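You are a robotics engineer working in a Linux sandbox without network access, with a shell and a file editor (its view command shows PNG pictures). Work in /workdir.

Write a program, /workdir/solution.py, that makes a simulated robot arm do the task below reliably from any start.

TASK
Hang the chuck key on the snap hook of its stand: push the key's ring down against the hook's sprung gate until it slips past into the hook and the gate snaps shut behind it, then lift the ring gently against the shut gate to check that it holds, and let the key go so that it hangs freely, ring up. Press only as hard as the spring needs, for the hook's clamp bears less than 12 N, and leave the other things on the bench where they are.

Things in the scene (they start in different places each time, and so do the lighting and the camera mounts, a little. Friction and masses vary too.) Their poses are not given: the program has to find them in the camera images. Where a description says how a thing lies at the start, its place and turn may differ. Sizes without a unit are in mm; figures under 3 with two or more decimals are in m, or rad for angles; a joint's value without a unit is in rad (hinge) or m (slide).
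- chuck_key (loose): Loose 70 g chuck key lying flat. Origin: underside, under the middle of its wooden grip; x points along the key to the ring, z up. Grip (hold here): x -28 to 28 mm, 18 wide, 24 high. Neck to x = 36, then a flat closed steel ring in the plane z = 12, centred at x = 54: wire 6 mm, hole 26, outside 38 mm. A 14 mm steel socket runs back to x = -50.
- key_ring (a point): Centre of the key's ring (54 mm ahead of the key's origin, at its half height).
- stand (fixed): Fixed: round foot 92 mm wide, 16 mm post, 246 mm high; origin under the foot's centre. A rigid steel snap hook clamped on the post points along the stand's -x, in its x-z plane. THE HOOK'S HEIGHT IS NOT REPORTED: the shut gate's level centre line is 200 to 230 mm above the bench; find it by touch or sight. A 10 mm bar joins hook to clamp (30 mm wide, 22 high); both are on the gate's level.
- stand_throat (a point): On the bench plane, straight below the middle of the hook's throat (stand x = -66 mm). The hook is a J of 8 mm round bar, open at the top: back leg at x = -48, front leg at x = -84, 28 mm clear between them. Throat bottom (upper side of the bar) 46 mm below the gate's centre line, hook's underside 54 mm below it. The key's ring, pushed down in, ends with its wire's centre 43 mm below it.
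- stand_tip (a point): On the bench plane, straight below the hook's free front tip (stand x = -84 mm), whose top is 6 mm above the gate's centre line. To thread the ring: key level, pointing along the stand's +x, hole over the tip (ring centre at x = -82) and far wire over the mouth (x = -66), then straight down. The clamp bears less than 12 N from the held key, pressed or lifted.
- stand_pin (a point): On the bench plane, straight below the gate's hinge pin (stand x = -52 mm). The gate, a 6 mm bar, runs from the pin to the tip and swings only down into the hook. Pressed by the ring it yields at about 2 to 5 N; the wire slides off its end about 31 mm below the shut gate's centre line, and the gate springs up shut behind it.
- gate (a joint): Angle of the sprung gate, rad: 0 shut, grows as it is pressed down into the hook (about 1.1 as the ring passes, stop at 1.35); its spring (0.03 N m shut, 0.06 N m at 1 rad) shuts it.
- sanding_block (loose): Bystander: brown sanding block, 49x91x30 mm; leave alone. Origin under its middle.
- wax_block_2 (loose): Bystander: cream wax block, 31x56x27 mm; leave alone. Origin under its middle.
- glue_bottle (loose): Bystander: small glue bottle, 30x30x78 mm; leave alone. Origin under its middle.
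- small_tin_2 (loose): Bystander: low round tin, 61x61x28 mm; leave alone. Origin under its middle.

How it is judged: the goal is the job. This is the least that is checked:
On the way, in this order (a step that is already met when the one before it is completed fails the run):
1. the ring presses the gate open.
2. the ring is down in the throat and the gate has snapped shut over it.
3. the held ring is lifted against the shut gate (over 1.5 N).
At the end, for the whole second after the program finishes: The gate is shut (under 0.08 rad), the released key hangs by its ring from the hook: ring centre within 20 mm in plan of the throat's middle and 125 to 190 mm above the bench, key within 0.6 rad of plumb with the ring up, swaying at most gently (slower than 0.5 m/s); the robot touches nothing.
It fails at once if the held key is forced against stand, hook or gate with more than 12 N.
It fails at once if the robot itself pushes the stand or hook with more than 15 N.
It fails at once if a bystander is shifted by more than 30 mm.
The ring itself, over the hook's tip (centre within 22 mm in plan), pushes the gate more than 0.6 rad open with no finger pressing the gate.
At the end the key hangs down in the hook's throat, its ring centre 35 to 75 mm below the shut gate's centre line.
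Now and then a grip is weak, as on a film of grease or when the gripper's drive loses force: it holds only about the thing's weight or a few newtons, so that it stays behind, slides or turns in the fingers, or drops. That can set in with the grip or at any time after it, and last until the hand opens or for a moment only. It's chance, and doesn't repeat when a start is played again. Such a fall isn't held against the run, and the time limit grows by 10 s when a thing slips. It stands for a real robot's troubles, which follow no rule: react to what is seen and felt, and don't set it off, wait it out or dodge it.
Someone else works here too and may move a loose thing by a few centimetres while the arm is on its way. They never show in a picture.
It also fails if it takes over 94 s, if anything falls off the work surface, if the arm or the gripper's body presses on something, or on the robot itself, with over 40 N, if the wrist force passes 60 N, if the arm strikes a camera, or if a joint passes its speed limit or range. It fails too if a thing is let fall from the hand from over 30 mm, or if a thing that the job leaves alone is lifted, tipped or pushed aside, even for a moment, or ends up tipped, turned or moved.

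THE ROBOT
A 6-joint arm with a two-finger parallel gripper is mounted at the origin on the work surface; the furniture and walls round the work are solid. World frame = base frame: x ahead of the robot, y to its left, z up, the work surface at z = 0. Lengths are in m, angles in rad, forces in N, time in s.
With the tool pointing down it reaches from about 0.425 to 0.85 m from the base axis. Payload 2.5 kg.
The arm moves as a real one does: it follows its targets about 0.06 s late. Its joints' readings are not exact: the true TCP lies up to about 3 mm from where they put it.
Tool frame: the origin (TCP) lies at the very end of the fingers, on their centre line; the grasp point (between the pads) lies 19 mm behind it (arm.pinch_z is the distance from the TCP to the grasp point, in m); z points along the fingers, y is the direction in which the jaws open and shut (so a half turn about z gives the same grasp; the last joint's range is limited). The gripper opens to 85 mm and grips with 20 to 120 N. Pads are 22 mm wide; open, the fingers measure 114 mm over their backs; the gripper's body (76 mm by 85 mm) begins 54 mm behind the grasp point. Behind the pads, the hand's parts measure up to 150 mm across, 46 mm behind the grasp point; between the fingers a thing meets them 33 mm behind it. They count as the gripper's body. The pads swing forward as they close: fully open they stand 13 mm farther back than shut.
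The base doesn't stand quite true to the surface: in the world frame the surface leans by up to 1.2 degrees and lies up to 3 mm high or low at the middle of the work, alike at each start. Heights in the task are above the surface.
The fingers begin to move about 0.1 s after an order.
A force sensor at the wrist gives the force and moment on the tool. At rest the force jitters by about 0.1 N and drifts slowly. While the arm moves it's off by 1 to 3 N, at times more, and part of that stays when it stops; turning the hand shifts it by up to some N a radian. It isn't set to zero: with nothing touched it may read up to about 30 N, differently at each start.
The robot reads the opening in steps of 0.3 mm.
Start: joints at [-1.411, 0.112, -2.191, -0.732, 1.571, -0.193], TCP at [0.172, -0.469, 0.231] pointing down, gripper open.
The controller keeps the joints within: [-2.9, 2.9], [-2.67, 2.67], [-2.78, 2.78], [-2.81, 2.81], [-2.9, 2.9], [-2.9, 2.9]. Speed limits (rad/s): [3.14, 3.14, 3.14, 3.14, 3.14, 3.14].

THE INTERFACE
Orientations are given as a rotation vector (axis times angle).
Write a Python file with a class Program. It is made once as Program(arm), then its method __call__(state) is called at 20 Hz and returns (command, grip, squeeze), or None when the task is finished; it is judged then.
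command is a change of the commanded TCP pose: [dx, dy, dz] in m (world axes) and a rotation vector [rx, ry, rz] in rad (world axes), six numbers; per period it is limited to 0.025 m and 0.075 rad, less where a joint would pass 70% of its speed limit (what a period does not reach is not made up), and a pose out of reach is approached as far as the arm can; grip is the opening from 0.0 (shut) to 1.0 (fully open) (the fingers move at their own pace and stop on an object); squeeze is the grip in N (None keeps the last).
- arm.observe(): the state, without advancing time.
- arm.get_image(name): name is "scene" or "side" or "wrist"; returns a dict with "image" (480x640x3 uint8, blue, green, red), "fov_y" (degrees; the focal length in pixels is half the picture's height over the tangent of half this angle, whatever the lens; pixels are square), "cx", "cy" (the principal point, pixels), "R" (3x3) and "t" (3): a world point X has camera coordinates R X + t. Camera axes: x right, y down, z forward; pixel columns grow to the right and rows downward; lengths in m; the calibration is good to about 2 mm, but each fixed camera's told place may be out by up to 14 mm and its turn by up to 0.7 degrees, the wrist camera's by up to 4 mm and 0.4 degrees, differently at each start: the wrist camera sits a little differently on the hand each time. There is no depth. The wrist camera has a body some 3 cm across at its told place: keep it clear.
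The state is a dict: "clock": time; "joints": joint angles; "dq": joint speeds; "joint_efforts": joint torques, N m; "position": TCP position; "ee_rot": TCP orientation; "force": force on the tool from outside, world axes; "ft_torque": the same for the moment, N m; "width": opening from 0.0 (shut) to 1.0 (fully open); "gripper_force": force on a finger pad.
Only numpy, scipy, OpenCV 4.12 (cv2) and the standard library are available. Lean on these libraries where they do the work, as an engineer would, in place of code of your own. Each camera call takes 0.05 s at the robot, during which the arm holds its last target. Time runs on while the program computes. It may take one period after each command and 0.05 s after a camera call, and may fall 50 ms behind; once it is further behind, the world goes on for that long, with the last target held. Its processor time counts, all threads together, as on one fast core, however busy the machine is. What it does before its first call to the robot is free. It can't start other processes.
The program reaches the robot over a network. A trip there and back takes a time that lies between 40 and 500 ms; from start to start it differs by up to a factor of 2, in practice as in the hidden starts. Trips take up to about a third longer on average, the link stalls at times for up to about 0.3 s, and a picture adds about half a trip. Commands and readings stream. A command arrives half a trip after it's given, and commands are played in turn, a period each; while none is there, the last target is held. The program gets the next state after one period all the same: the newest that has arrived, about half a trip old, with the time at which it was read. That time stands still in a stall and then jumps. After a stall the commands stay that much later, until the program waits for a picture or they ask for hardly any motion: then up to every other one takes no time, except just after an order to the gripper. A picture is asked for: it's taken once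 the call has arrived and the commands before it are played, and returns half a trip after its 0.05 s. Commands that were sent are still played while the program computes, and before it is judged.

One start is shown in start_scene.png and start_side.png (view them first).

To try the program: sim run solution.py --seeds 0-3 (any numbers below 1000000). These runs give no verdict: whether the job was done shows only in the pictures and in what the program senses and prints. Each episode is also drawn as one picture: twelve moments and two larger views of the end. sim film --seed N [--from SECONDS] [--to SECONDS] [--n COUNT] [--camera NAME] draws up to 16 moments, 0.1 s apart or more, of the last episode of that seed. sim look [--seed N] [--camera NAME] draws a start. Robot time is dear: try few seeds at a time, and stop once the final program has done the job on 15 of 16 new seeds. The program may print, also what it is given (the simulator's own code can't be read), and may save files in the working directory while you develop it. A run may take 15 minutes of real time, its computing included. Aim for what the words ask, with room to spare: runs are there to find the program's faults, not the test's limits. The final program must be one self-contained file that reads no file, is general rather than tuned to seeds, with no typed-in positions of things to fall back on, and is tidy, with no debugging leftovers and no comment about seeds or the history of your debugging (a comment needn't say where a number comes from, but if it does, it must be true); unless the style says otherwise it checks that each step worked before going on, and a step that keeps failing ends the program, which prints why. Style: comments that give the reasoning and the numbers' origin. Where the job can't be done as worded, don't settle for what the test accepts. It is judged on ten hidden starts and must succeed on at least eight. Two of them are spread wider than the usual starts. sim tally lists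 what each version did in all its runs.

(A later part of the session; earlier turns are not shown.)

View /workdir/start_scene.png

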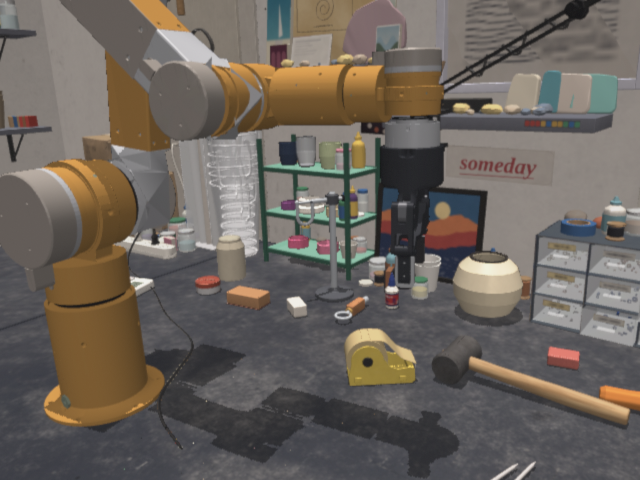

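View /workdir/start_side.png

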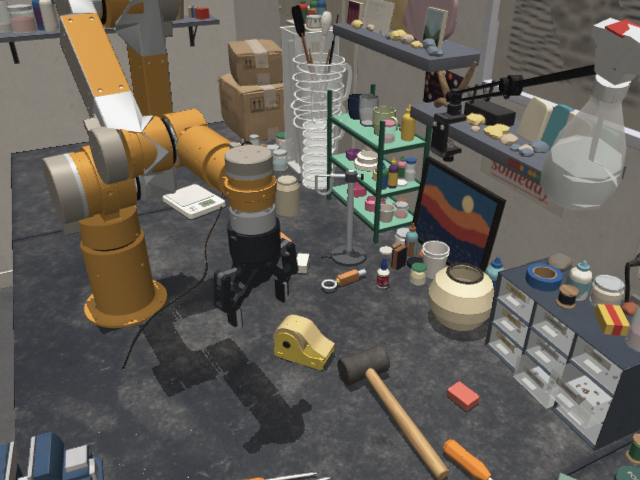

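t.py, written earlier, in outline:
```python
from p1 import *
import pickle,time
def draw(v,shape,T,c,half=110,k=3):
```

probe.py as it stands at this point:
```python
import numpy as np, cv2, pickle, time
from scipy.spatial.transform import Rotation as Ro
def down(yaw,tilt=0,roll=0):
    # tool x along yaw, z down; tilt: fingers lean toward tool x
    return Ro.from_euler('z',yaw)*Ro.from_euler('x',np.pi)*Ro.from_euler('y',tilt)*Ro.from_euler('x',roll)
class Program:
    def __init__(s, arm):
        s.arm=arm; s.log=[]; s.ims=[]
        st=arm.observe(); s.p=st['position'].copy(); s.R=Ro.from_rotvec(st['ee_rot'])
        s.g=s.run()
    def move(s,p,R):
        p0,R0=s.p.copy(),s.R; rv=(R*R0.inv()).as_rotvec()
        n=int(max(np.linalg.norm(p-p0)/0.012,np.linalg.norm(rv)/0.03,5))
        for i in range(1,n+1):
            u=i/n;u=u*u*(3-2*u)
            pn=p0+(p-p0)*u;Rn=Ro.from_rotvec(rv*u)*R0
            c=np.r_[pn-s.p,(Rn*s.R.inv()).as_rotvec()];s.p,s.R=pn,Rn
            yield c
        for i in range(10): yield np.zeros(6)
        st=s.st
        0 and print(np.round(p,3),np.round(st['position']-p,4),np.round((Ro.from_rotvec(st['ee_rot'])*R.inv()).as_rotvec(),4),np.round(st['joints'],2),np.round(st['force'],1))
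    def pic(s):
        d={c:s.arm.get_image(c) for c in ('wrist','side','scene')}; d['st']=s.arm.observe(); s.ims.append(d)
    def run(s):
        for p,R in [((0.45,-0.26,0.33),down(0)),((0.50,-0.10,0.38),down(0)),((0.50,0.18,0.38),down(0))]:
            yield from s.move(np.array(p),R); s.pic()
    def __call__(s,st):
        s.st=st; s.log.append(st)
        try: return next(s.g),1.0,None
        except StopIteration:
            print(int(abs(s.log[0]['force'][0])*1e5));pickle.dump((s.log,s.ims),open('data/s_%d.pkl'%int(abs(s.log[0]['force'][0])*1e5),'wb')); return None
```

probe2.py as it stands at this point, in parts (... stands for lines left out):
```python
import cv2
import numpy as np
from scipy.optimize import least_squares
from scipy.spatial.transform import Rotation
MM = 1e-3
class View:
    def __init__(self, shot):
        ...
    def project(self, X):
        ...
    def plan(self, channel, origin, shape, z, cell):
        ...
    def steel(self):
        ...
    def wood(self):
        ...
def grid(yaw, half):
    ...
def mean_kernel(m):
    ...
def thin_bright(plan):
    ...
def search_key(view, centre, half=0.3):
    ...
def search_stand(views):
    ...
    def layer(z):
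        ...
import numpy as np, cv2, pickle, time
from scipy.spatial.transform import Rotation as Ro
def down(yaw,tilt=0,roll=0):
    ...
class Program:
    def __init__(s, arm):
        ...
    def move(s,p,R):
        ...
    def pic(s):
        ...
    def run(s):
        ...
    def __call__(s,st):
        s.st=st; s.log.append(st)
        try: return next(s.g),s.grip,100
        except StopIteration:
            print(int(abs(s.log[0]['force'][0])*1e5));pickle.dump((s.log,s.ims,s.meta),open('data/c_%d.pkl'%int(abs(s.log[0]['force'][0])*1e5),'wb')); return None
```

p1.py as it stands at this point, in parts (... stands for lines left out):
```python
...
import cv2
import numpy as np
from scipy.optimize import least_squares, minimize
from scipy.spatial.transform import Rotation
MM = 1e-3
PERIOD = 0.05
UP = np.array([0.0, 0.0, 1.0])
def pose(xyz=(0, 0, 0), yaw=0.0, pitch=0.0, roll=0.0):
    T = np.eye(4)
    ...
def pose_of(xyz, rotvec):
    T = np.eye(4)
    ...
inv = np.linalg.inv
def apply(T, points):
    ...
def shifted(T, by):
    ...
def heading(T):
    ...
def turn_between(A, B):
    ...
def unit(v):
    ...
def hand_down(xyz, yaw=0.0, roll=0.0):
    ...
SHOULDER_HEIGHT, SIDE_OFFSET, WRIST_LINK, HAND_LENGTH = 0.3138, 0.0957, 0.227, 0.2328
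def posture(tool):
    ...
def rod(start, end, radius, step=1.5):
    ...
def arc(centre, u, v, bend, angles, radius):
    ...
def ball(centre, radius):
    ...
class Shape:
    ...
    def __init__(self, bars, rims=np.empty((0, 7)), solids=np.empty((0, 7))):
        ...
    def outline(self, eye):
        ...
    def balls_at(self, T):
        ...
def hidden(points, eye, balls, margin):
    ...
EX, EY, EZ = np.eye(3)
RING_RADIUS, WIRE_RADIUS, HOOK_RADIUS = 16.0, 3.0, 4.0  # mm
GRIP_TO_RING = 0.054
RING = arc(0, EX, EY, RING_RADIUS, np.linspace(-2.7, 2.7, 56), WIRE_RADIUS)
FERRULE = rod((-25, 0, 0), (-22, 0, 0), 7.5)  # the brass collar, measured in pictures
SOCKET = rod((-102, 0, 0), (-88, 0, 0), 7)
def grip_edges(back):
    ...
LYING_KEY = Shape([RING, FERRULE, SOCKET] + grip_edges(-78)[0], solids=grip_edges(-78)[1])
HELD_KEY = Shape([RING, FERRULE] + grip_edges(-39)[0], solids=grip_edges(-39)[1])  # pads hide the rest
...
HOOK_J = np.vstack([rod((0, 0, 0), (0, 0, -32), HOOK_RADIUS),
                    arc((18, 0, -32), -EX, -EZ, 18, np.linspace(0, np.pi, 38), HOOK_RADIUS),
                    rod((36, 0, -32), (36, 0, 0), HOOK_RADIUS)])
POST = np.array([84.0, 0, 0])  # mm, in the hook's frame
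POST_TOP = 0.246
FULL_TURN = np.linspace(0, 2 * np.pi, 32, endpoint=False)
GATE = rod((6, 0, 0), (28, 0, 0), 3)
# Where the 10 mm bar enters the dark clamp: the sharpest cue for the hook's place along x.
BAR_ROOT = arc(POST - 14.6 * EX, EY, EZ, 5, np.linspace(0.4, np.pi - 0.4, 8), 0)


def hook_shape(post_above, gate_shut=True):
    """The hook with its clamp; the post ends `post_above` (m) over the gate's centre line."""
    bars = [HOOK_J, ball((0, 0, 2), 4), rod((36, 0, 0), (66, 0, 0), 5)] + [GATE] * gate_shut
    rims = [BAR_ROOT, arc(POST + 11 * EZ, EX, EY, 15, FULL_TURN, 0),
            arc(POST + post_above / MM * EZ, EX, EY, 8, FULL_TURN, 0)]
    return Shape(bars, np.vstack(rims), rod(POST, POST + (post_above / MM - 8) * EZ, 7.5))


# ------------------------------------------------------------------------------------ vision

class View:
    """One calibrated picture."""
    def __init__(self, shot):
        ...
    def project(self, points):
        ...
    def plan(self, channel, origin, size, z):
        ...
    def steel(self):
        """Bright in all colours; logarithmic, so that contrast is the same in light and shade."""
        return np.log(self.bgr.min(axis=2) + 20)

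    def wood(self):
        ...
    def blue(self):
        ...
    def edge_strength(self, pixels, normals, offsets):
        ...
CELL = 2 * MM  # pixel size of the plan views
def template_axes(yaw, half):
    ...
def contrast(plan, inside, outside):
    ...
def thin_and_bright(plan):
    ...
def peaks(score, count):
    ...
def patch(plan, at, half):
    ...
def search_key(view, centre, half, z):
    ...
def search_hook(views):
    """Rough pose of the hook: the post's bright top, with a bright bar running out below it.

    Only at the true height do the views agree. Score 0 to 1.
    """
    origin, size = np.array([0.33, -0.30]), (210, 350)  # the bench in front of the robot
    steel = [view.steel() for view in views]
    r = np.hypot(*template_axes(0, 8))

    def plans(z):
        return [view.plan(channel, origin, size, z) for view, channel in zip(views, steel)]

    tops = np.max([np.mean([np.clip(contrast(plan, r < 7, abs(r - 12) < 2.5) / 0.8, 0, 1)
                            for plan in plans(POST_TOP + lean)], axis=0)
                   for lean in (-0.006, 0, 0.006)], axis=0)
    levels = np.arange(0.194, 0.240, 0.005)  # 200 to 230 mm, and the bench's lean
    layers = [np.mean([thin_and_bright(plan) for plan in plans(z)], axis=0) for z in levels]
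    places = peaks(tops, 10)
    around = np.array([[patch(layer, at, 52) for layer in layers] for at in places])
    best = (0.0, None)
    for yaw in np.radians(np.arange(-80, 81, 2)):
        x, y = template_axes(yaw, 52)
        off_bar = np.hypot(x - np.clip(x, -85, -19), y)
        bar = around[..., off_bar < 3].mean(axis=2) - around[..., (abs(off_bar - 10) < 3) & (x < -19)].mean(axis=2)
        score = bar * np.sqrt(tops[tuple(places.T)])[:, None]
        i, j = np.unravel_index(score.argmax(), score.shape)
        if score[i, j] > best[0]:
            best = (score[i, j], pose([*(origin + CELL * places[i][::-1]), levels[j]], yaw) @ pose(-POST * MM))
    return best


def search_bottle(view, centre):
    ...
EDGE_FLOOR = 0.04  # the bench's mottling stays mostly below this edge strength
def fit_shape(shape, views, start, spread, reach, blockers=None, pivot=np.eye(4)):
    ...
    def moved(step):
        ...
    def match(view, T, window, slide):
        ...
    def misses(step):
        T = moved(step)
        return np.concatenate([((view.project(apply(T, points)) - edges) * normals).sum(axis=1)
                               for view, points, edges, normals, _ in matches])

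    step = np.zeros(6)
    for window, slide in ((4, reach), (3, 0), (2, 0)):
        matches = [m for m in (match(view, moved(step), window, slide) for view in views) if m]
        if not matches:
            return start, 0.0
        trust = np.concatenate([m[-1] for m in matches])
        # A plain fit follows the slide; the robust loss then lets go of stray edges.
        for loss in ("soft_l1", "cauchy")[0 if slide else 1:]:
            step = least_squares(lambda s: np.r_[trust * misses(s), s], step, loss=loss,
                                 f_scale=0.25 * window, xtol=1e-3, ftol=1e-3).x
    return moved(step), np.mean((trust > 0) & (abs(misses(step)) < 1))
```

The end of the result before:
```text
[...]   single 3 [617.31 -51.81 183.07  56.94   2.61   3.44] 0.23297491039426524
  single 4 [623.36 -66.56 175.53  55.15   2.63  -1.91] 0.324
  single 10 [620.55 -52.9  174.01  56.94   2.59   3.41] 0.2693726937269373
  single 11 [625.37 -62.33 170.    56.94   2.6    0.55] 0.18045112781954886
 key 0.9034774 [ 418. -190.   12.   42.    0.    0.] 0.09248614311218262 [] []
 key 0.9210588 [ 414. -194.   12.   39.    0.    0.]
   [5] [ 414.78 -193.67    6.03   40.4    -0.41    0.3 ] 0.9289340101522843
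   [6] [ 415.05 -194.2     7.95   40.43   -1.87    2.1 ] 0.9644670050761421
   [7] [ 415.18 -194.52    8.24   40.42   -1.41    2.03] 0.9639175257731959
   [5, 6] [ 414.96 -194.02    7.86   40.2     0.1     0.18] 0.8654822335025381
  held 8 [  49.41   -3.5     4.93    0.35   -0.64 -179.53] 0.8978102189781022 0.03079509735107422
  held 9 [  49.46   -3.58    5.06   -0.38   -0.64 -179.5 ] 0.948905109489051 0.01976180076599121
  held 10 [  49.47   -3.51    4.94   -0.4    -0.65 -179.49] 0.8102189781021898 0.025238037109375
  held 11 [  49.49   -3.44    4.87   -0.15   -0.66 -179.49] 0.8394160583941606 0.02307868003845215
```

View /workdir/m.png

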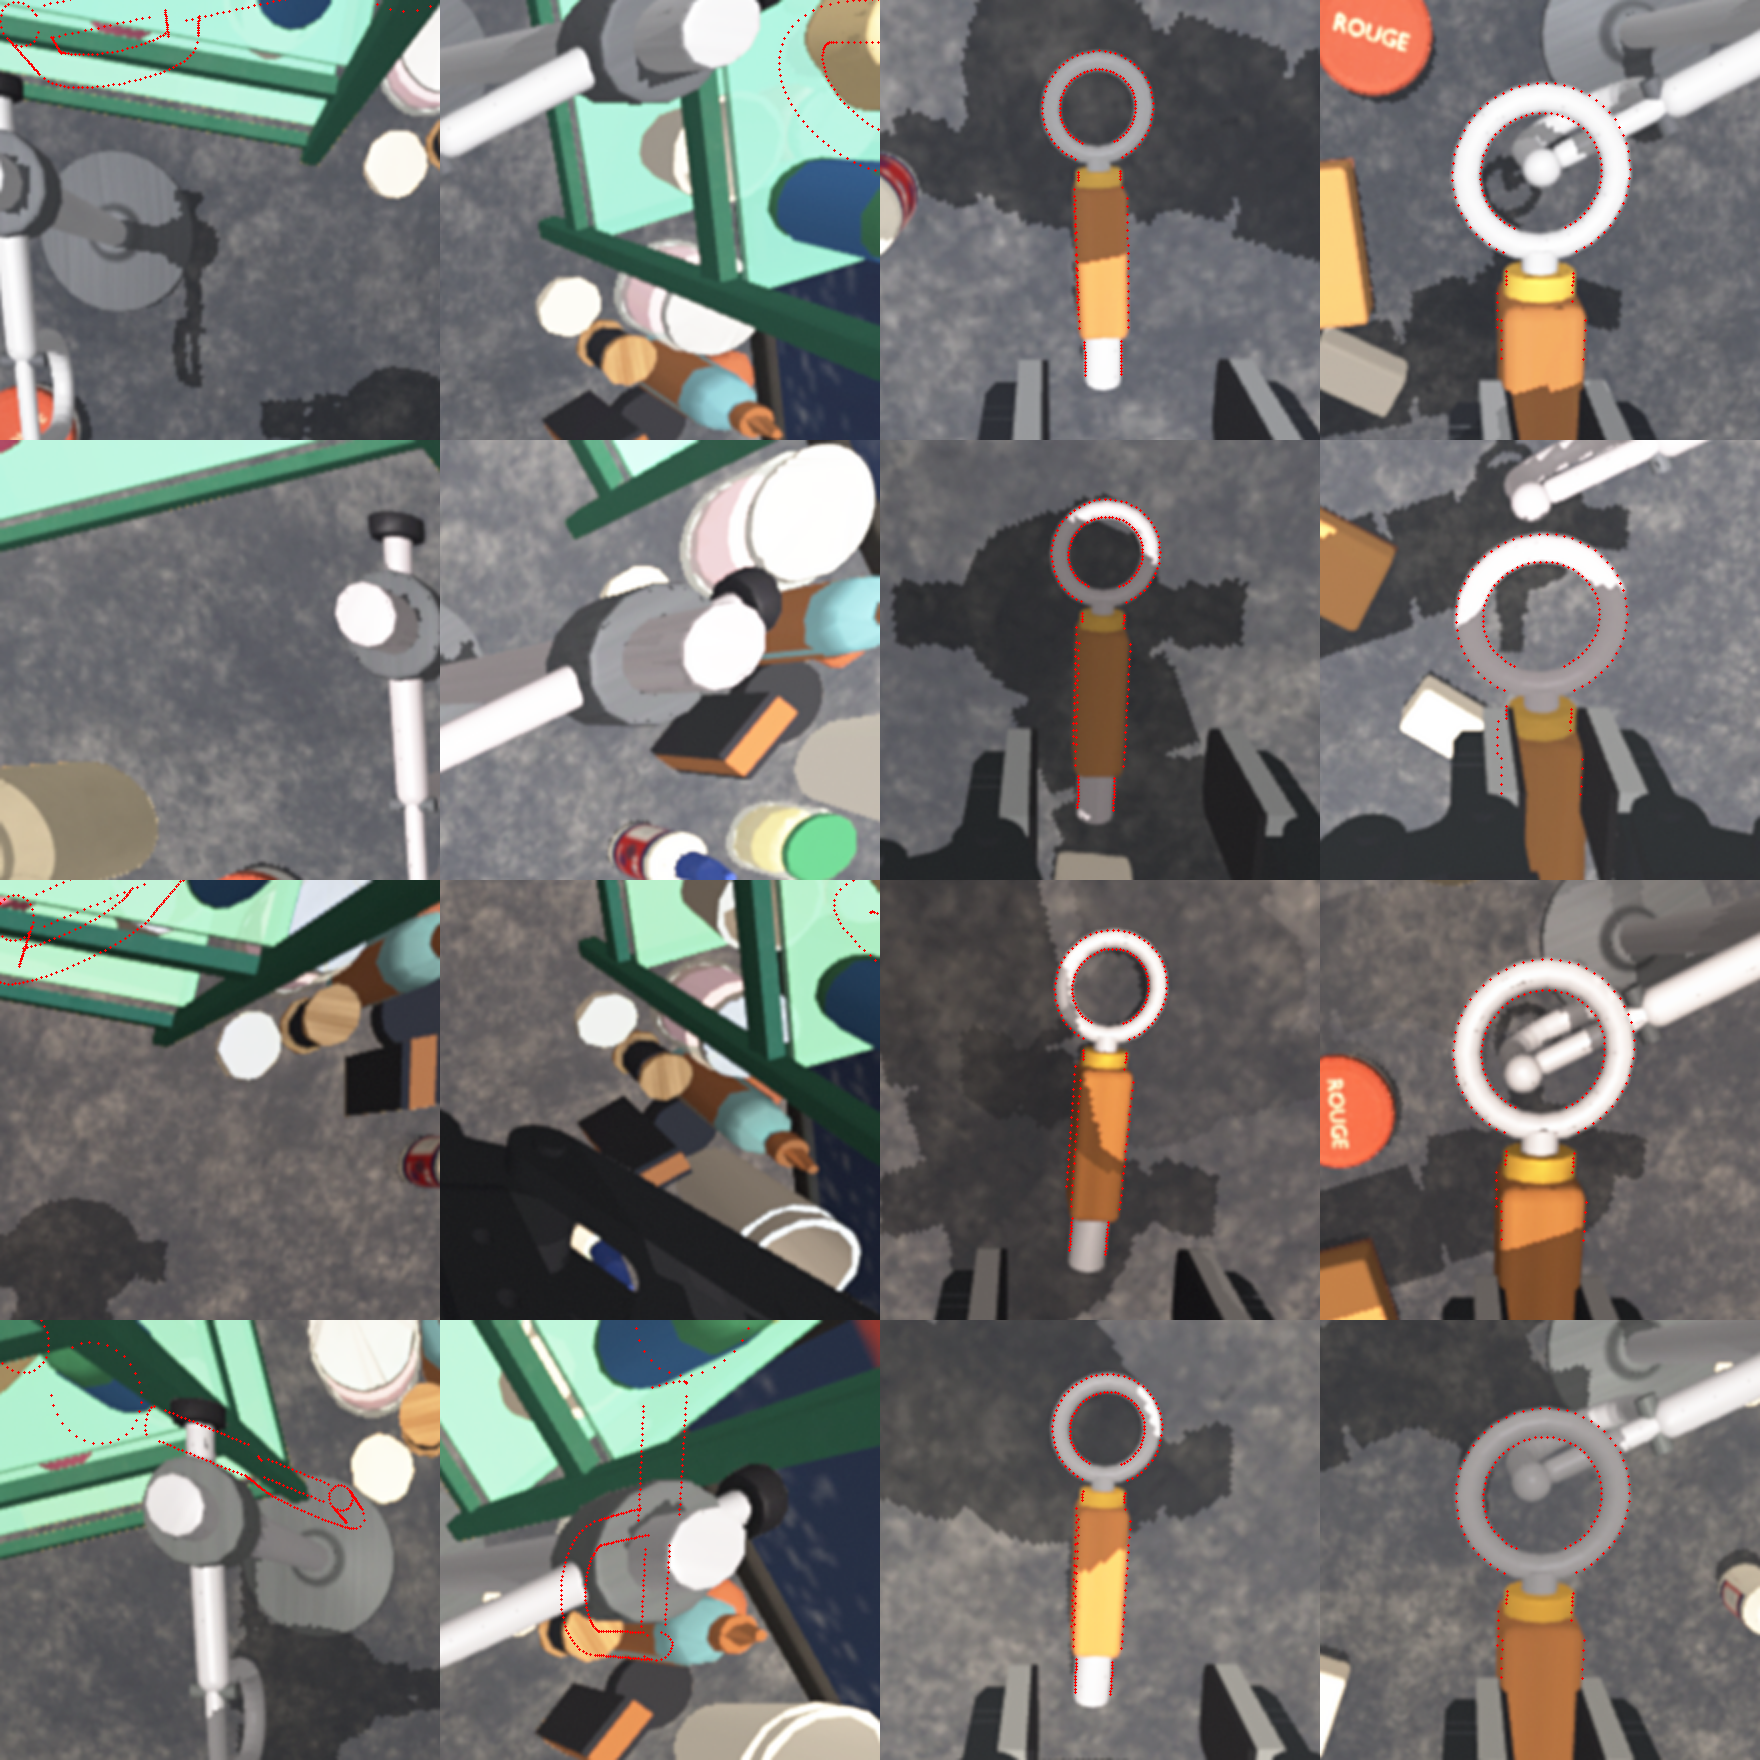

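```bash
cd /workdir; cat > t3.py <<'E'
import p1
from t import *
op=p1.peaks
def pk(s,n):
    r=op(s,n); pk.r=r; pk.s=s; return r
p1.peaks=pk
D=pickle.load(open(f'data/c0.pkl','rb'))[1];V=[View(d['wrist']) for d in D]
search_hook(V[1:3]);print(pk.r*2+[-300,330],pk.s[tuple(pk.r.T)]);print(pk.s[190:200,126:136])
E
python3 t3.py
cat p1.py > probe3.py; python3 - <<'E'
s=open('/workdir/probe.py').read()
a=s.index("        for p,R in"); b=s.index("    def __call__")
s=s[:a]+'''        s.grip=0.42
        yield from s.move(np.array((0.45,-0.26,0.33)),down(0))
        v=View(s.arm.get_image('wrist')); _,K=search_key(v,(0.47,-0.22),.25,.012)
        yaw=heading(K); G=apply(K,[-.054,0,0]);G[2]=0
        V=[]
        for z in (0.10,0.035):
            yield from s.move(G+[0,0,z+.03],down(yaw)); yield from s.move(G+[0,0,z],down(yaw)); V.append(View(s.arm.get_image('wrist')))
            _,K=search_key(V[-1],K[:3,3],.1,.012);K,q=fit_shape(LYING_KEY,V[-1:],K,np.array([.005,.005,.008,.015,.015,.08]),10);print(z,K[:3,3],q)
            G=apply(K,[-.054,0,0]);G[2]=0
        K,q=fit_shape(LYING_KEY,V,K,np.array([.005,.005,.008,.015,.015,.08]),10);print('both',K[:3,3],q)
        yield from s.move(G+[0,0,.02],down(yaw));yield from s.move(G+[0,0,.008],down(yaw))
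        f0=s.st['force'][2];L=[]
        while s.st['force'][2]-f0<8 and len(L)<150:
            yield np.array([0,0,-0.00015,0,0,0]); s.p[2]-=0.00015; L.append((s.p[2]*1e3,s.st['position'][2]*1e3,s.st['force'][2]-f0))
        print(np.round(np.array(L[-22:]).T,1))
'''+s[b:]
s=s.replace("1.0,None","s.grip,100").replace("pickle.dump(","0 and pickle.dump(").replace("/0.012","/0.007")
open('/workdir/probe3.py','a').write(s)
E
sim run probe3.py --seeds 0,1,5 | grep -v drawn
```

```text
[[  2 658]
 [  4 658]
 [  4 660]
 [  4 662]
 [  4 664]
 [  4 666]
 [ 16 666]
 [ 16 668]
 [  0 664]
 [  0 666]] [1. 1. 1. 1. 1. 1. 1. 1. 1. 1.]
[[0.   0.07 0.17 0.27 0.38 0.43 0.39 0.29 0.2  0.14]
 [0.   0.08 0.18 0.37 0.52 0.59 0.54 0.39 0.24 0.14]
 [0.   0.08 0.23 0.46 0.64 0.74 0.7  0.53 0.34 0.17]
 [0.   0.08 0.28 0.52 0.74 0.86 0.82 0.64 0.41 0.19]
 [0.03 0.12 0.29 0.52 0.74 0.89 0.86 0.68 0.42 0.18]
 [0.04 0.12 0.26 0.46 0.65 0.77 0.75 0.6  0.38 0.17]
 [0.05 0.08 0.19 0.36 0.51 0.58 0.56 0.45 0.28 0.14]
 [0.04 0.07 0.13 0.23 0.34 0.38 0.36 0.28 0.17 0.11]
 [0.   0.03 0.09 0.17 0.21 0.22 0.19 0.15 0.12 0.12]
 [0.   0.   0.03 0.1  0.13 0.14 0.11 0.08 0.07 0.1 ]]
seed 0: ran (17.11 s)
  peaks (forces smoothed over 0.04 s; joint_speed as a share of its limit): {'wrist_N': 16.69, 'joint_speed': 0.32}
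  printed:
    0.1 [ 0.50485125 -0.23559189  0.00822712] 0.9441624365482234
    0.035 [ 0.50433358 -0.23587842  0.00874317] 0.8883248730964467
    both [ 0.50455341 -0.23584471  0.00910262] 0.9060913705583756
    [[-4.4 -4.6 -4.7 -4.9 -5.  -5.2 -5.3 -5.5 -5.6 -5.8 -5.9 -6.1 -6.2 -6.4
      -6.5 -6.7 -6.8 -7.  -7.1 -7.3 -7.4 -7.6]
     [-0.6 -0.8 -0.9 -1.1 -1.2 -1.4 -1.5 -1.7 -1.8 -2.  -2.1 -2.3 -2.4 -2.6
      -2.7 -2.9 -3.  -3.2 -3.2 -3.2 -3.2 -3.2]
     [-0.2 -0.2 -0.3 -0.2 -0.2 -0.4 -0.2  0.1  0.1 -0.2  0.   0.1 -0.1 -0.1
      -0.1 -0.1 -0.1  0.4  2.7  4.7  7.4  9.5]]
    335647
seed 1: ran (17.17 s)
  peaks (forces smoothed over 0.04 s; joint_speed as a share of its limit): {'wrist_N': 16.82, 'joint_speed': 0.3}
  printed:
    0.1 [ 0.48798153 -0.27969747  0.00732006] 0.9949238578680203
    0.035 [ 0.48770082 -0.27997601  0.00858504] 0.9593908629441624
    both [ 0.48782303 -0.279914    0.00861192] 0.9695431472081218
    [[-4.3 -4.4 -4.6 -4.7 -4.9 -5.  -5.2 -5.3 -5.5 -5.6 -5.8 -5.9 -6.1 -6.2
      -6.4 -6.5 -6.7 -6.8 -7.  -7.1 -7.3 -7.4]
     [-0.5 -0.7 -0.8 -1.  -1.1 -1.3 -1.4 -1.6 -1.7 -1.9 -2.  -2.2 -2.3 -2.5
      -2.6 -2.8 -2.9 -3.  -3.  -3.1 -3.1 -3.1]
     [ 0.  -0.1  0.   0.   0.1  0.   0.   0.2 -0.2 -0.1 -0.5 -0.5 -0.1  0.2
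      -0.1 -0.3 -0.4  1.1  3.4  5.5  7.8 10.3]]
    85482
seed 5: ran (16.38 s)
  peaks (forces smoothed over 0.04 s; joint_speed as a share of its limit): {'wrist_N': 15.02, 'joint_speed': 0.28}
  printed:
    0.1 [ 0.41412246 -0.30932973  0.00448758] 0.898989898989899
    0.035 [ 0.41429409 -0.30973735  0.00706313] 0.8787878787878788
    both [ 0.41427378 -0.30960405  0.0064101 ] 0.898989898989899
    [[-2.8 -2.9 -3.1 -3.2 -3.4 -3.5 -3.7 -3.8 -4.  -4.1 -4.3 -4.4 -4.6 -4.7
      -4.9 -5.  -5.2 -5.3 -5.5 -5.6 -5.8 -5.9]
     [ 1.1  0.9  0.8  0.6  0.5  0.3  0.2  0.  -0.1 -0.3 -0.4 -0.6 -0.7 -0.9
      -1.  -1.2 -1.3 -1.5 -1.6 -1.6 -1.7 -1.7]
     [ 0.2  0.5  0.1  0.2  0.2  0.5 -0.1  0.   0.2  0.1 -0.  -0.2  0.3 -0.1
       0.1  0.2  0.4  0.2  1.3  3.5  6.   8.5]]
    131569
3 run
```

```bash
cd /workdir; python3 - <<'E'
s=open('p1.py').read()
s=s.replace('''"""Bright in all colours; logarithmic, so that contrast is the same in light and shade."""
        return np.log(self.bgr.min(axis=2) + 20)''','''"""Bright and colourless; logarithmic, so that contrast is the same in light and shade."""
        low, high = self.bgr.min(axis=2), self.bgr.max(axis=2)
        return np.log(np.maximum(1.5 * low - 0.5 * high, 0.4 * low) + 20)''')
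s=s.replace("np.clip(contrast(plan, r < 7, abs(r - 12) < 2.5) / 0.8, 0, 1)","np.tanh(2 * contrast(plan, r < 7, abs(r - 12) < 2.5))")
s=s.replace("places = peaks(tops, 10)","places = peaks(tops, 40)").replace("np.sqrt(tops[tuple(places.T)])[:, None]","tops[tuple(places.T)].clip(0)[:, None]")
open('p1.py','w').write(s)
E
cat > t3.py <<'E'
import p1
from t import *
op=p1.peaks
def pk(s,n):
    r=op(s,n); pk.r=r; pk.s=s; return r
p1.peaks=pk
for i in range(12):
    D=pickle.load(open(f'data/s{i}.pkl','rb'))[1];V=[View(d['wrist']) for d in D]
    t=time.time();s,H=search_hook(V[1:3]);t=time.time()-t;P=apply(H,POST*MM)
    H2,q=fit_shape(hook_shape(POST_TOP-H[2,3]),V[1:3],H,np.array([.005,.005,.008,.015,.015,.05]),6)
    print(i,s,show(H),'rank',np.linalg.norm(pk.r[:,::-1]*.002+[.33,-.3]-P[:2],axis=1).argmin(),round(t,2),show(H2),q,search_key(V[0],(.47,-.22),.3,.012)[0])
E
python3 t3.py; python3 t.py | grep -v -e held -e key -e '\[[567]'
```

View /workdir/m.png

```text
0 0.721642 [509.28  73.41 219.    10.     0.     0.  ] rank 6 0.28 [509.65  73.65 216.66   9.67   0.48   0.63] 0.7447495961227787 0.84442544
1 0.6448836 [460.12  80.53 224.    22.     0.     0.  ] rank 14 0.25 [460.11  79.97 223.63  23.12   0.92   0.93] 0.6977928692699491 0.9169888
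2 0.71363926 [494.05  15.07 204.     2.     0.     0.  ] rank 11 0.25 [493.24  15.02 202.99   1.97   1.94  -0.2 ] 0.6066115702479339 0.92114663
3 0.78453255 [458.5   -7.68 214.   -14.     0.     0.  ] rank 9 0.25 [458.76  -7.73 212.87 -13.48   1.3   -0.26] 0.6537102473498233 0.8667566
4 0.74787354 [504.05  -6.93 219.     2.     0.     0.  ] rank 10 0.25 [504.44  -7.04 216.78   1.94   0.49   1.62] 0.49081803005008345 0.89098793
5 0.71240187 [466.  32. 209.   0.   0.   0.] rank 6 0.24 [465.11  31.24 208.5    0.7    2.05   0.54] 0.6506622516556292 0.89941925
6 0.77007097 [456.05  96.93 224.    -2.     0.     0.  ] rank 8 0.24 [455.94  95.81 221.76  -0.72   0.31   0.4 ] 0.6996699669966997 0.90041417
7 0.77360594 [506.12  55.47 199.   -22.     0.     0.  ] rank 7 0.25 [505.16  54.43 197.92 -21.43   1.45  -0.42] 0.45923460898502494 0.86958027
8 0.771139 [496.82 148.31 214.     8.     0.     0.  ] rank 7 0.25 [498.63 148.73 210.99   8.28   0.57  -0.06] 0.6102003642987249 0.92796975
9 0.7722202 [468.5  -60.32 224.    14.     0.     0.  ] rank 8 0.25 [467.53 -59.52 223.42  13.6    0.87   0.26] 0.5348432055749129 0.92828155
10 0.6057778 [534.5    2.32 214.   -14.     0.     0.  ] rank 9 0.25 [535.16   1.83 214.47 -14.     1.22   0.01] 0.6721854304635762 0.9107454
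11 0.7405324 [496.05 104.93 199.    -2.     0.     0.  ] rank 7 0.25 [495.06 104.4  197.37  -2.2    0.17  -0.14] 0.6060100166944908 0.9162218
3 0.7463679 [458.5   -7.68 214.   -14.     0.     0.  ] 0.25519514083862305
 up 0 [459.42  -8.92 213.8  -13.5    0.89   0.29] 0.5976627712854758 0.05936408042907715
 up 0.003 [459.5   -9.06 214.13 -13.42   0.59   0.32] 0.5976627712854758 0.0576322078704834
 up -0.003 [459.51  -9.03 214.09 -13.47   0.77   0.31] 0.6510851419031719 0.05623269081115723
 up 0.006 [459.54  -9.09 214.22 -13.39   0.6    0.31] 0.581081081081081 0.05684947967529297
  single 3 [458.51 -12.91 202.52 -13.49   2.54   0.96] 0.6459016393442623
  single 4 [459.65  -7.75 209.83 -13.26   1.95   0.3 ] 0.674496644295302
  single 10 [457.39  -9.06 212.93 -13.48   0.87   0.  ] 0.7410071942446043
  single 11 [457.47  -9.19 213.17 -13.48   0.88  -0.06] 0.6851211072664359
8 0.6713802 [497.28 147.41 214.    10.     0.     0.  ] 0.25813937187194824
 up 0 [496.77 148.27 210.62   8.51   0.64  -0.12] 0.5151006711409396 0.054592132568359375
 up 0.003 [496.87 148.3  210.81   8.48   1.21  -0.16] 0.48825503355704697 0.055936574935913086
 up -0.003 [496.95 148.36 210.93   8.44   0.03  -0.15] 0.5845896147403685 0.05130124092102051
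 up 0.006 [496.89 148.3  211.01   8.45   1.61  -0.12] 0.49155405405405406 0.053130388259887695
  single 3 [496.29 146.22 204.83   7.88   2.7    0.33] 0.7142857142857143
  single 4 [496.57 149.84 205.8    9.08   2.87  -0.13] 0.5182724252491694
  single 10 [494.85 146.16 211.15   8.51   0.67  -0.46] 0.6967509025270758
  single 11 [494.77 146.05 211.29   8.52   0.65  -0.27] 0.6293706293706294
```

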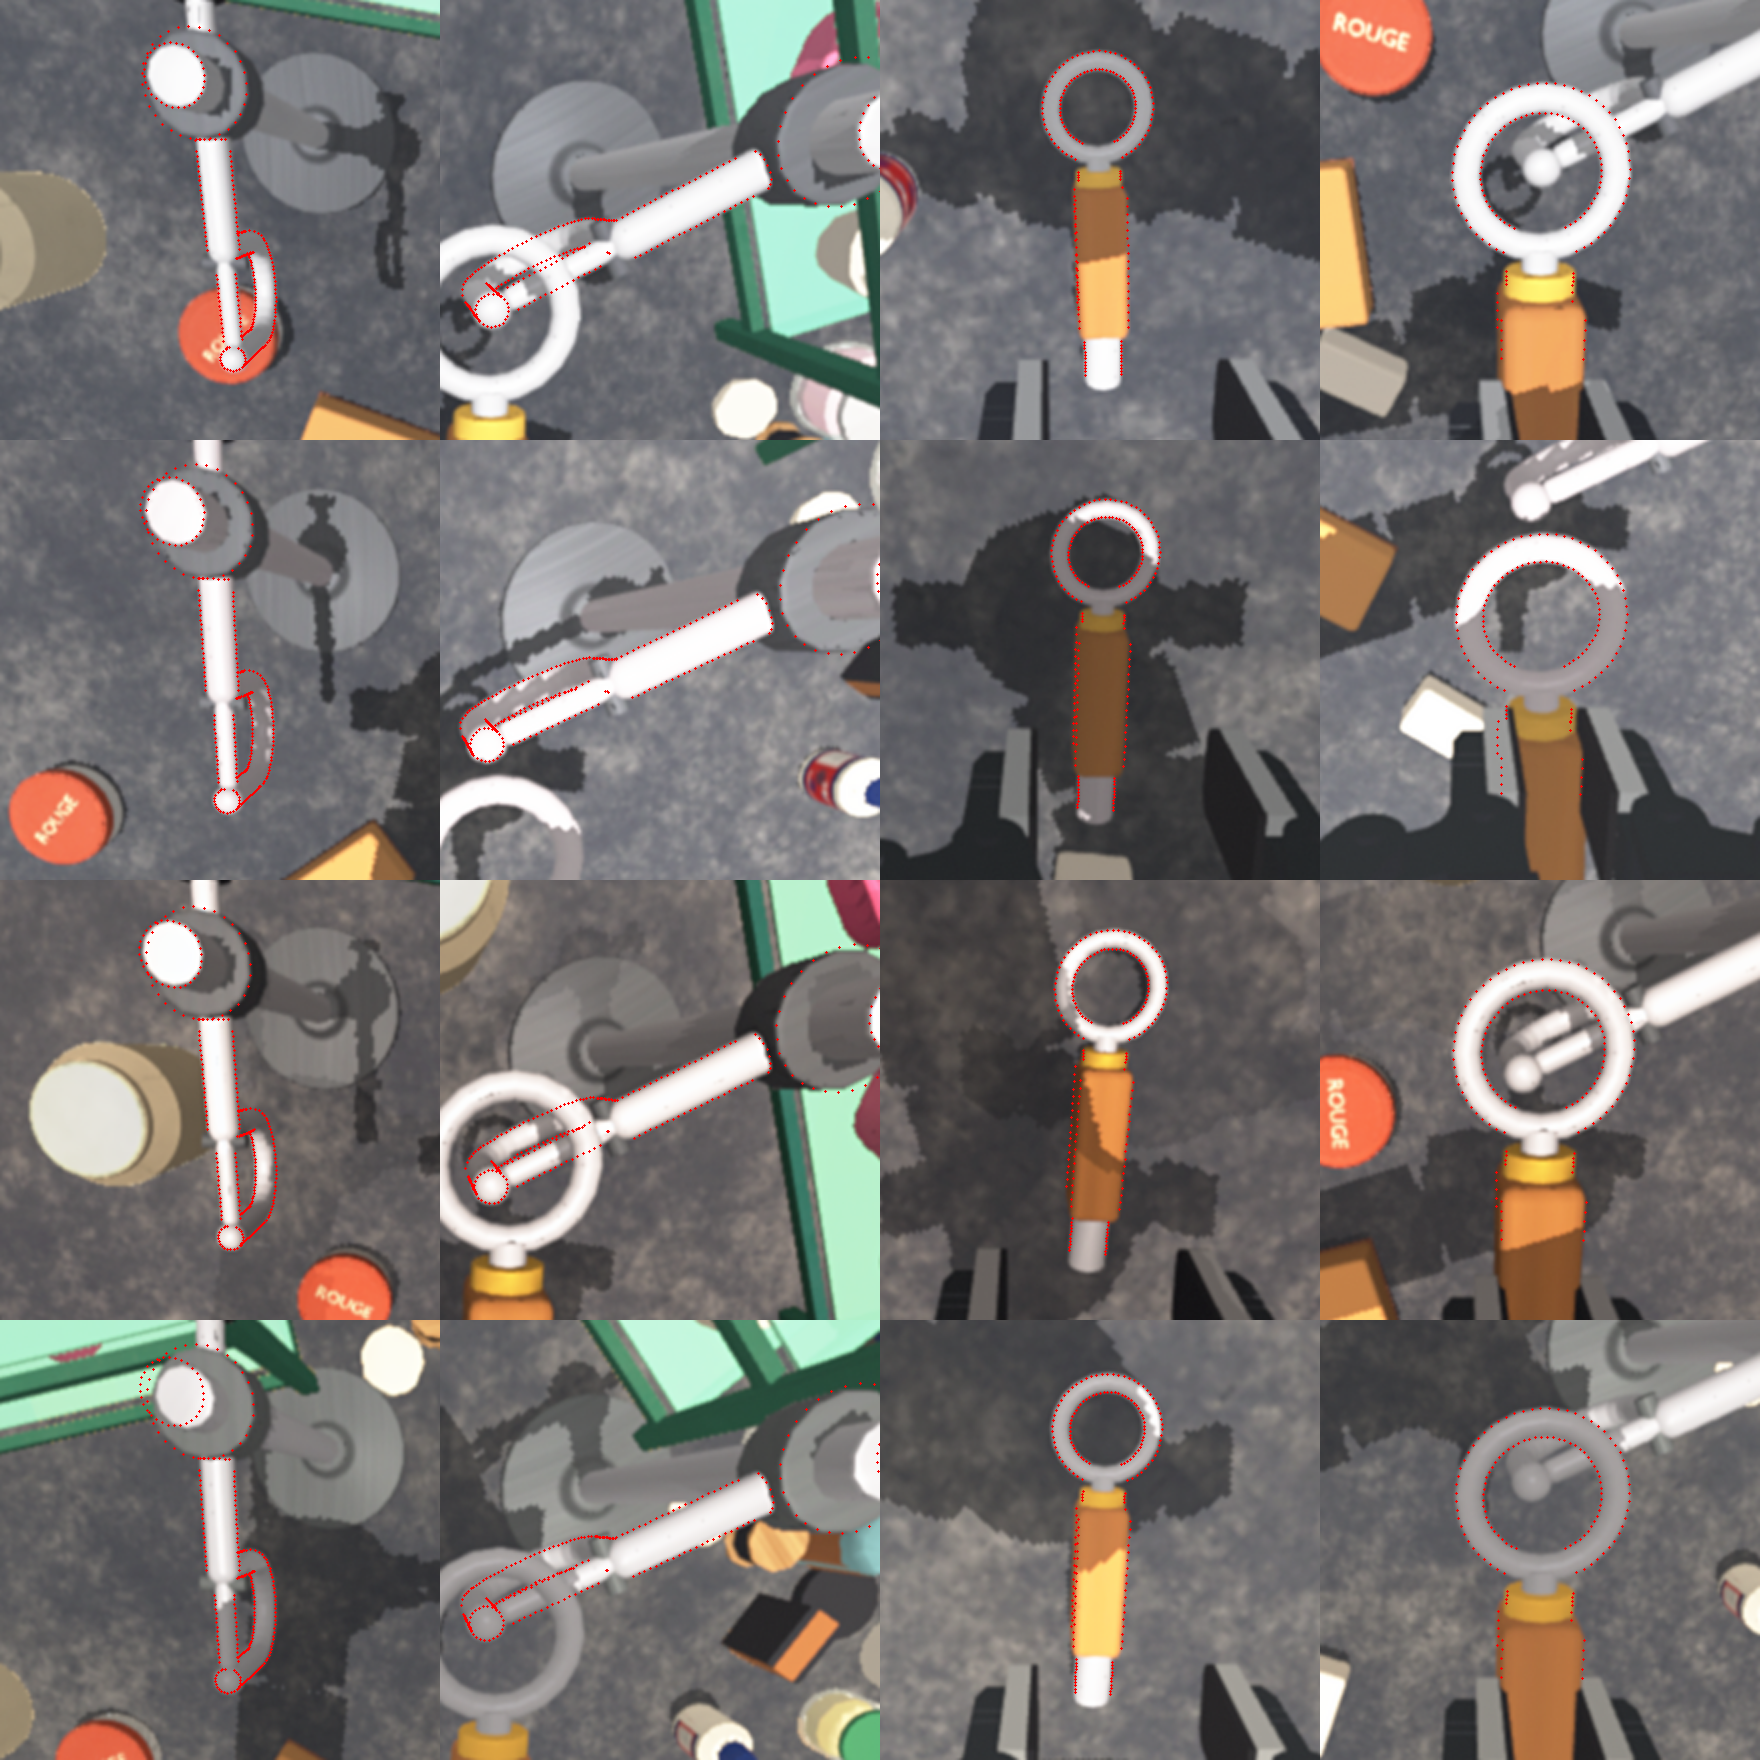

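```bash
cd /workdir; cat > t4.py <<'E'
from t import *
np.set_printoptions(precision=4,suppress=True)
sift=cv2.SIFT_create(contrastThreshold=0.005)
def pairs(a,b):
    k1,d1=sift.detectAndCompute(a,None);k2,d2=sift.detectAndCompute(b,None)
    m=[x for x,y in cv2.BFMatcher().knnMatch(d1,d2,2) if x.distance<.75*y.distance]
    A=np.array([k1[x.queryIdx].pt for x in m]);B=np.array([k2[x.trainIdx].pt for x in m])
    k=np.linalg.norm(A-B,axis=1)>15;return A[k],B[k]
for i in (0,3,8,10):
    D=pickle.load(open(f'data/c{i}.pkl','rb'))[1];V=[View(d['wrist']) for d in D]
    M=[]
    for a,b in ((0,1),(1,2),(3,4),(2,3),(1,4),(4,11)):
        A,B=pairs(D[a]['wrist']['image'],D[b]['wrist']['image'])
        if len(A)<20: continue
        _,k=cv2.findHomography(A,B,cv2.RANSAC,5.0);k=k.ravel()>0;M.append((V[a],V[b],A[k],B[k]))
    def back(v,p,x):
        n=(p-v.K[:2,2])/v.K[0,0];r2=(n**2).sum(1,keepdims=True);n=n*(1+x[0]*r2+x[10]*r2**2)
        C=inv(v.camera)@pose_of(x[7:10],x[4:7]);r=np.c_[n,np.ones(len(n))]@C[:3,:3].T;o=C[:3,3]
        N=np.array([-x[2],-x[3],1]);t=(x[1]-(o-[.5,0,0])@N)/(r@N);return (o+t[:,None]*r)[:,:2]
    for free in (0,1):
        w=np.r_[1 if free else 1e4,1,1,1,100,100,100,200,200,200,1e4]
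        r=least_squares(lambda x:np.r_[np.concatenate([(back(a,A,x)-back(b,B,x)).ravel() for a,b,A,B in M])*1e3,w*x],np.zeros(11),loss='cauchy',f_scale=.5)
        print(i,len(r.fun)//2,r.x,np.median(abs(r.fun)))
E
python3 t4.py
```

```text
0 8345 [-0.0025 -0.0011 -0.0136  0.0006  0.0008  0.0112 -0.0011 -0.0028 -0.0009
 -0.002   0.0019] 0.18516033586624125
0 8345 [-0.0025 -0.0011 -0.0136  0.0006  0.0008  0.0112 -0.0011 -0.0028 -0.0009
 -0.002   0.002 ] 0.18513810012393828
3 9355 [-0.0026 -0.0581 -0.0134  0.0045  0.0016  0.0066 -0.0034 -0.0003 -0.0159
  0.0536  0.0023] 0.20536272588189686
3 9355 [-0.0026 -0.0581 -0.0134  0.0045  0.0016  0.0067 -0.0034 -0.0003 -0.0159
  0.0536  0.0023] 0.20532622288826907
8 7814 [-0.0029  0.0187 -0.0136  0.0006  0.0011  0.0041 -0.0084  0.0006  0.0064
 -0.0208  0.0021] 0.18125786311323777
8 7814 [-0.0029  0.0187 -0.0136  0.0006  0.0011  0.0041 -0.0084  0.0006  0.0064
 -0.0208  0.0021] 0.1810937077879604
10 8573 [-0.0006  0.0047 -0.015   0.001  -0.0009  0.0088 -0.0017  0.0013  0.0009
 -0.0102  0.    ] 0.1854752942844068
10 8573 [-0.0012  0.0036 -0.015   0.001  -0.0009  0.0088 -0.0017  0.0013  0.0006
 -0.0092  0.0006] 0.18505362078774512
```

```bash
cd /workdir; python3 - <<'E'
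s=open('p1.py').read()
s=s.replace('''        # A plain fit follows the slide; the robust loss then lets go of stray edges.
        for loss in ("soft_l1", "cauchy")[0 if slide else 1:]:
            step = least_squares(lambda s: np.r_[trust * misses(s), s], step, loss=loss,
                                 f_scale=0.25 * window, xtol=1e-3, ftol=1e-3).x
''','''        # Misses count less the larger they are (stray edges); the pull towards `start` does not.
        for soft in ([slide, 1.0] if slide else [0.25 * window]):
            step = least_squares(lambda s: np.r_[trust * soft * np.arcsinh(misses(s) / soft), s],
                                 step, method="lm", xtol=1e-3, ftol=1e-3).x
''')
s=s.replace("        for soft in ([slide, 1.0] if slide else [0.25 * window]):","        for soft in ([slide, 1.0] if slide else [0.2 * window]):")
s=s.replace("trust * soft * np.arcsinh(misses(s) / soft)","trust * soft * np.arctan(misses(s) / soft)")
s=s.replace('''def hook_shape(post_above, gate_shut=True):
    """The hook with its clamp; the post ends `post_above` (m) over the gate's centre line."""
    bars = [HOOK_J, ball((0, 0, 2), 4), rod((36, 0, 0), (66, 0, 0), 5)] + [GATE] * gate_shut
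    rims = [BAR_ROOT, arc(POST + 11 * EZ, EX, EY, 15, FULL_TURN, 0),
            arc(POST + post_above / MM * EZ, EX, EY, 8, FULL_TURN, 0)]
    return Shape(bars, np.vstack(rims), rod(POST, POST + (post_above / MM - 8) * EZ, 7.5))
''','''POST_END = Shape([np.empty((0, 7))], arc(POST, EX, EY, 8, FULL_TURN, 0))


def hook_shape(post_above=None, gate_shut=True):
    """The hook with its clamp and, if its height over the gate (m) is known, the post's end."""
    bars = [HOOK_J, ball((0, 0, 2), 4), rod((36, 0, 0), (66, 0, 0), 5)] + [GATE] * gate_shut
    rims = [BAR_ROOT, arc(POST + 11 * EZ, EX, EY, 15, FULL_TURN, 0)]
    if post_above is None:
        return Shape(bars, np.vstack(rims))
    rims.append(arc(POST + post_above / MM * EZ, EX, EY, 8, FULL_TURN, 0))
    return Shape(bars, np.vstack(rims), rod(POST, POST + (post_above / MM - 8) * EZ, 7.5))
''').replace("0)\n\n\nPOST_END","0)\nPOST_END")
s+='''

def measure_hook(views, rough):
    """The hook's pose, the height of the post's end over it, and the fit's support."""
    spread = np.array([5 * MM, 5 * MM, 8 * MM, 0.012, 0.012, 0.05])  # the bench leans up to 0.02 rad
    hook, _ = fit_shape(hook_shape(), views, rough, spread, 12)
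    end, _ = fit_shape(POST_END, views, hook @ pose(UP * (POST_TOP - hook[2, 3])),
                       np.array([2 * MM, 2 * MM, 6 * MM, 1e-3, 1e-3, 1e-3]), 6)
    post_above = (inv(hook) @ end)[2, 3]
    hook, support = fit_shape(hook_shape(post_above), views, hook, spread, 2)
    return hook, post_above, support
'''
open('p1.py','w').write(s)
E
cat > t3.py <<'E'
from t import *
for i in (0,3,8,10):
    D=pickle.load(open(f'data/c{i}.pkl','rb'))[1];V=[View(d['wrist']) for d in D]
    s,H=search_hook(V[1:3]);t=time.time();H2,pa,q=measure_hook(V[3:5],H);print(i,show(H2),pa+H2[2,3],q,time.time()-t)
    H3,pa3,q=measure_hook(V[1:5],H);print(i,show(H3),pa3+H3[2,3],q)
    for v in (3,4,10,11): print('  single',v,*(lambda a:(show(a[0]),a[1]))(fit_shape(hook_shape(pa),[V[v]],H2,np.array([.003,.003,.003,.002,.002,.002]),12)))
    s,K=search_key(V[5],(.45,-.22),.22,.012)
    sp=np.array([.005,.005,.008,.015,.015,.08])
    for vs in ([5],[6],[5,6]):
        K2,q=fit_shape(LYING_KEY,[V[j] for j in vs],K,sp,10);print('  ',vs,show(K2),q)
E
python3 t3.py
```

```text
0 [509.2   72.03 216.25   9.83   0.41   0.51] 0.24079138477014544 0.7566666666666667 0.07753729820251465
0 [509.57  72.68 217.41   9.72   0.54   0.43] 0.24307069306538687 0.6572143452877398
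  single 3 [508.99  71.71 215.37   9.79   0.41   0.55] 0.78
  single 4 [509.23  72.13 216.09   9.85   0.42   0.5 ] 0.7658862876254181
  single 10 [509.92  70.05 215.98   9.81   0.41   0.51] 0.6825938566552902
  single 11 [509.87  69.73 215.81   9.82   0.4    0.5 ] 0.6589403973509934
   [5] [ 504.9  -235.59    7.58  -99.4    -0.23   -0.13] 0.9898477157360406
   [6] [ 504.44 -235.89    8.67  -99.45   -0.25    0.1 ] 0.8984771573604061
   [5, 6] [ 504.62 -235.86    8.95  -99.45   -0.16   -0.22] 0.9263959390862944
3 [459.46  -9.24 214.66 -13.28   0.3    0.4 ] 0.24187326547997465 0.5559265442404007 0.12444376945495605
3 [459.33  -8.59 213.92 -13.6    0.59   0.  ] 0.24230439827943234 0.532590051457976
  single 3 [458.94  -9.76 212.72 -13.31   0.29   0.42] 0.48344370860927155
  single 4 [459.54  -9.05 214.08 -13.28   0.31   0.38] 0.6632996632996633
  single 10 [457.28  -8.74 215.55 -13.29   0.29   0.36] 0.6840277777777778
  single 11 [457.27  -8.97 215.05 -13.3    0.29   0.37] 0.6406779661016949
   [5] [ 402.43 -265.08    9.61  -66.59    0.05    0.13] 0.9137055837563451
   [6] [ 402.28 -265.77   11.12  -66.61   -0.04    0.18] 0.8717948717948718
   [5, 6] [ 402.44 -265.71   11.52  -66.65    0.02    0.18] 0.8494897959183674
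8 [496.73 148.29 210.31   8.36   0.79  -0.05] 0.24135310633724064 0.5100671140939598 0.13593578338623047
8 [496.99 148.3  210.97   8.63   1.25  -0.16] 0.24277827936311194 0.5183290707587382
  single 3 [495.97 147.35 208.37   8.33   0.79  -0.03] 0.6812080536912751
  single 4 [496.77 148.54 209.62   8.36   0.8   -0.05] 0.46308724832214765
  single 10 [494.85 145.97 211.41   8.36   0.8   -0.05] 0.6118881118881119
  single 11 [494.78 145.94 210.81   8.37   0.78  -0.05] 0.5570934256055363
   [5] [ 399.75 -154.48    8.39  123.11   -0.15    0.  ] 0.9593908629441624
   [6] [ 399.45 -154.82   10.51  123.05   -0.27   -0.01] 0.8979591836734694
   [5, 6] [ 399.58 -154.71    9.83  123.11   -0.4    -0.01] 0.9083969465648855
10 [536.23   0.73 215.64 -13.61   1.07   0.18] 0.23991063210830077 0.7462437395659433 0.13585758209228516
10 [535.93   0.85 215.25 -13.73   0.63   0.28] 0.23766056914825476 0.636675235646958
  single 3 [535.62   0.21 213.47 -13.62   1.06   0.18] 0.7109634551495017
  single 4 [535.97   1.39 213.48 -13.6    1.06   0.19] 0.7986577181208053
  single 10 [532.    -3.35 216.   -13.62   1.07   0.18] 0.386986301369863
  single 11 [532.76  -2.87 215.39 -13.63   1.07   0.19] 0.4682274247491639
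   [5] [ 414.77 -193.67    6.05   40.38   -0.17    0.27] 0.9289340101522843
   [6] [ 415.02 -194.25    7.47   40.26   -0.12    0.84] 0.949238578680203
   [5, 6] [ 414.98 -194.12    7.64   40.11    0.12    0.03] 0.8324873096446701
```

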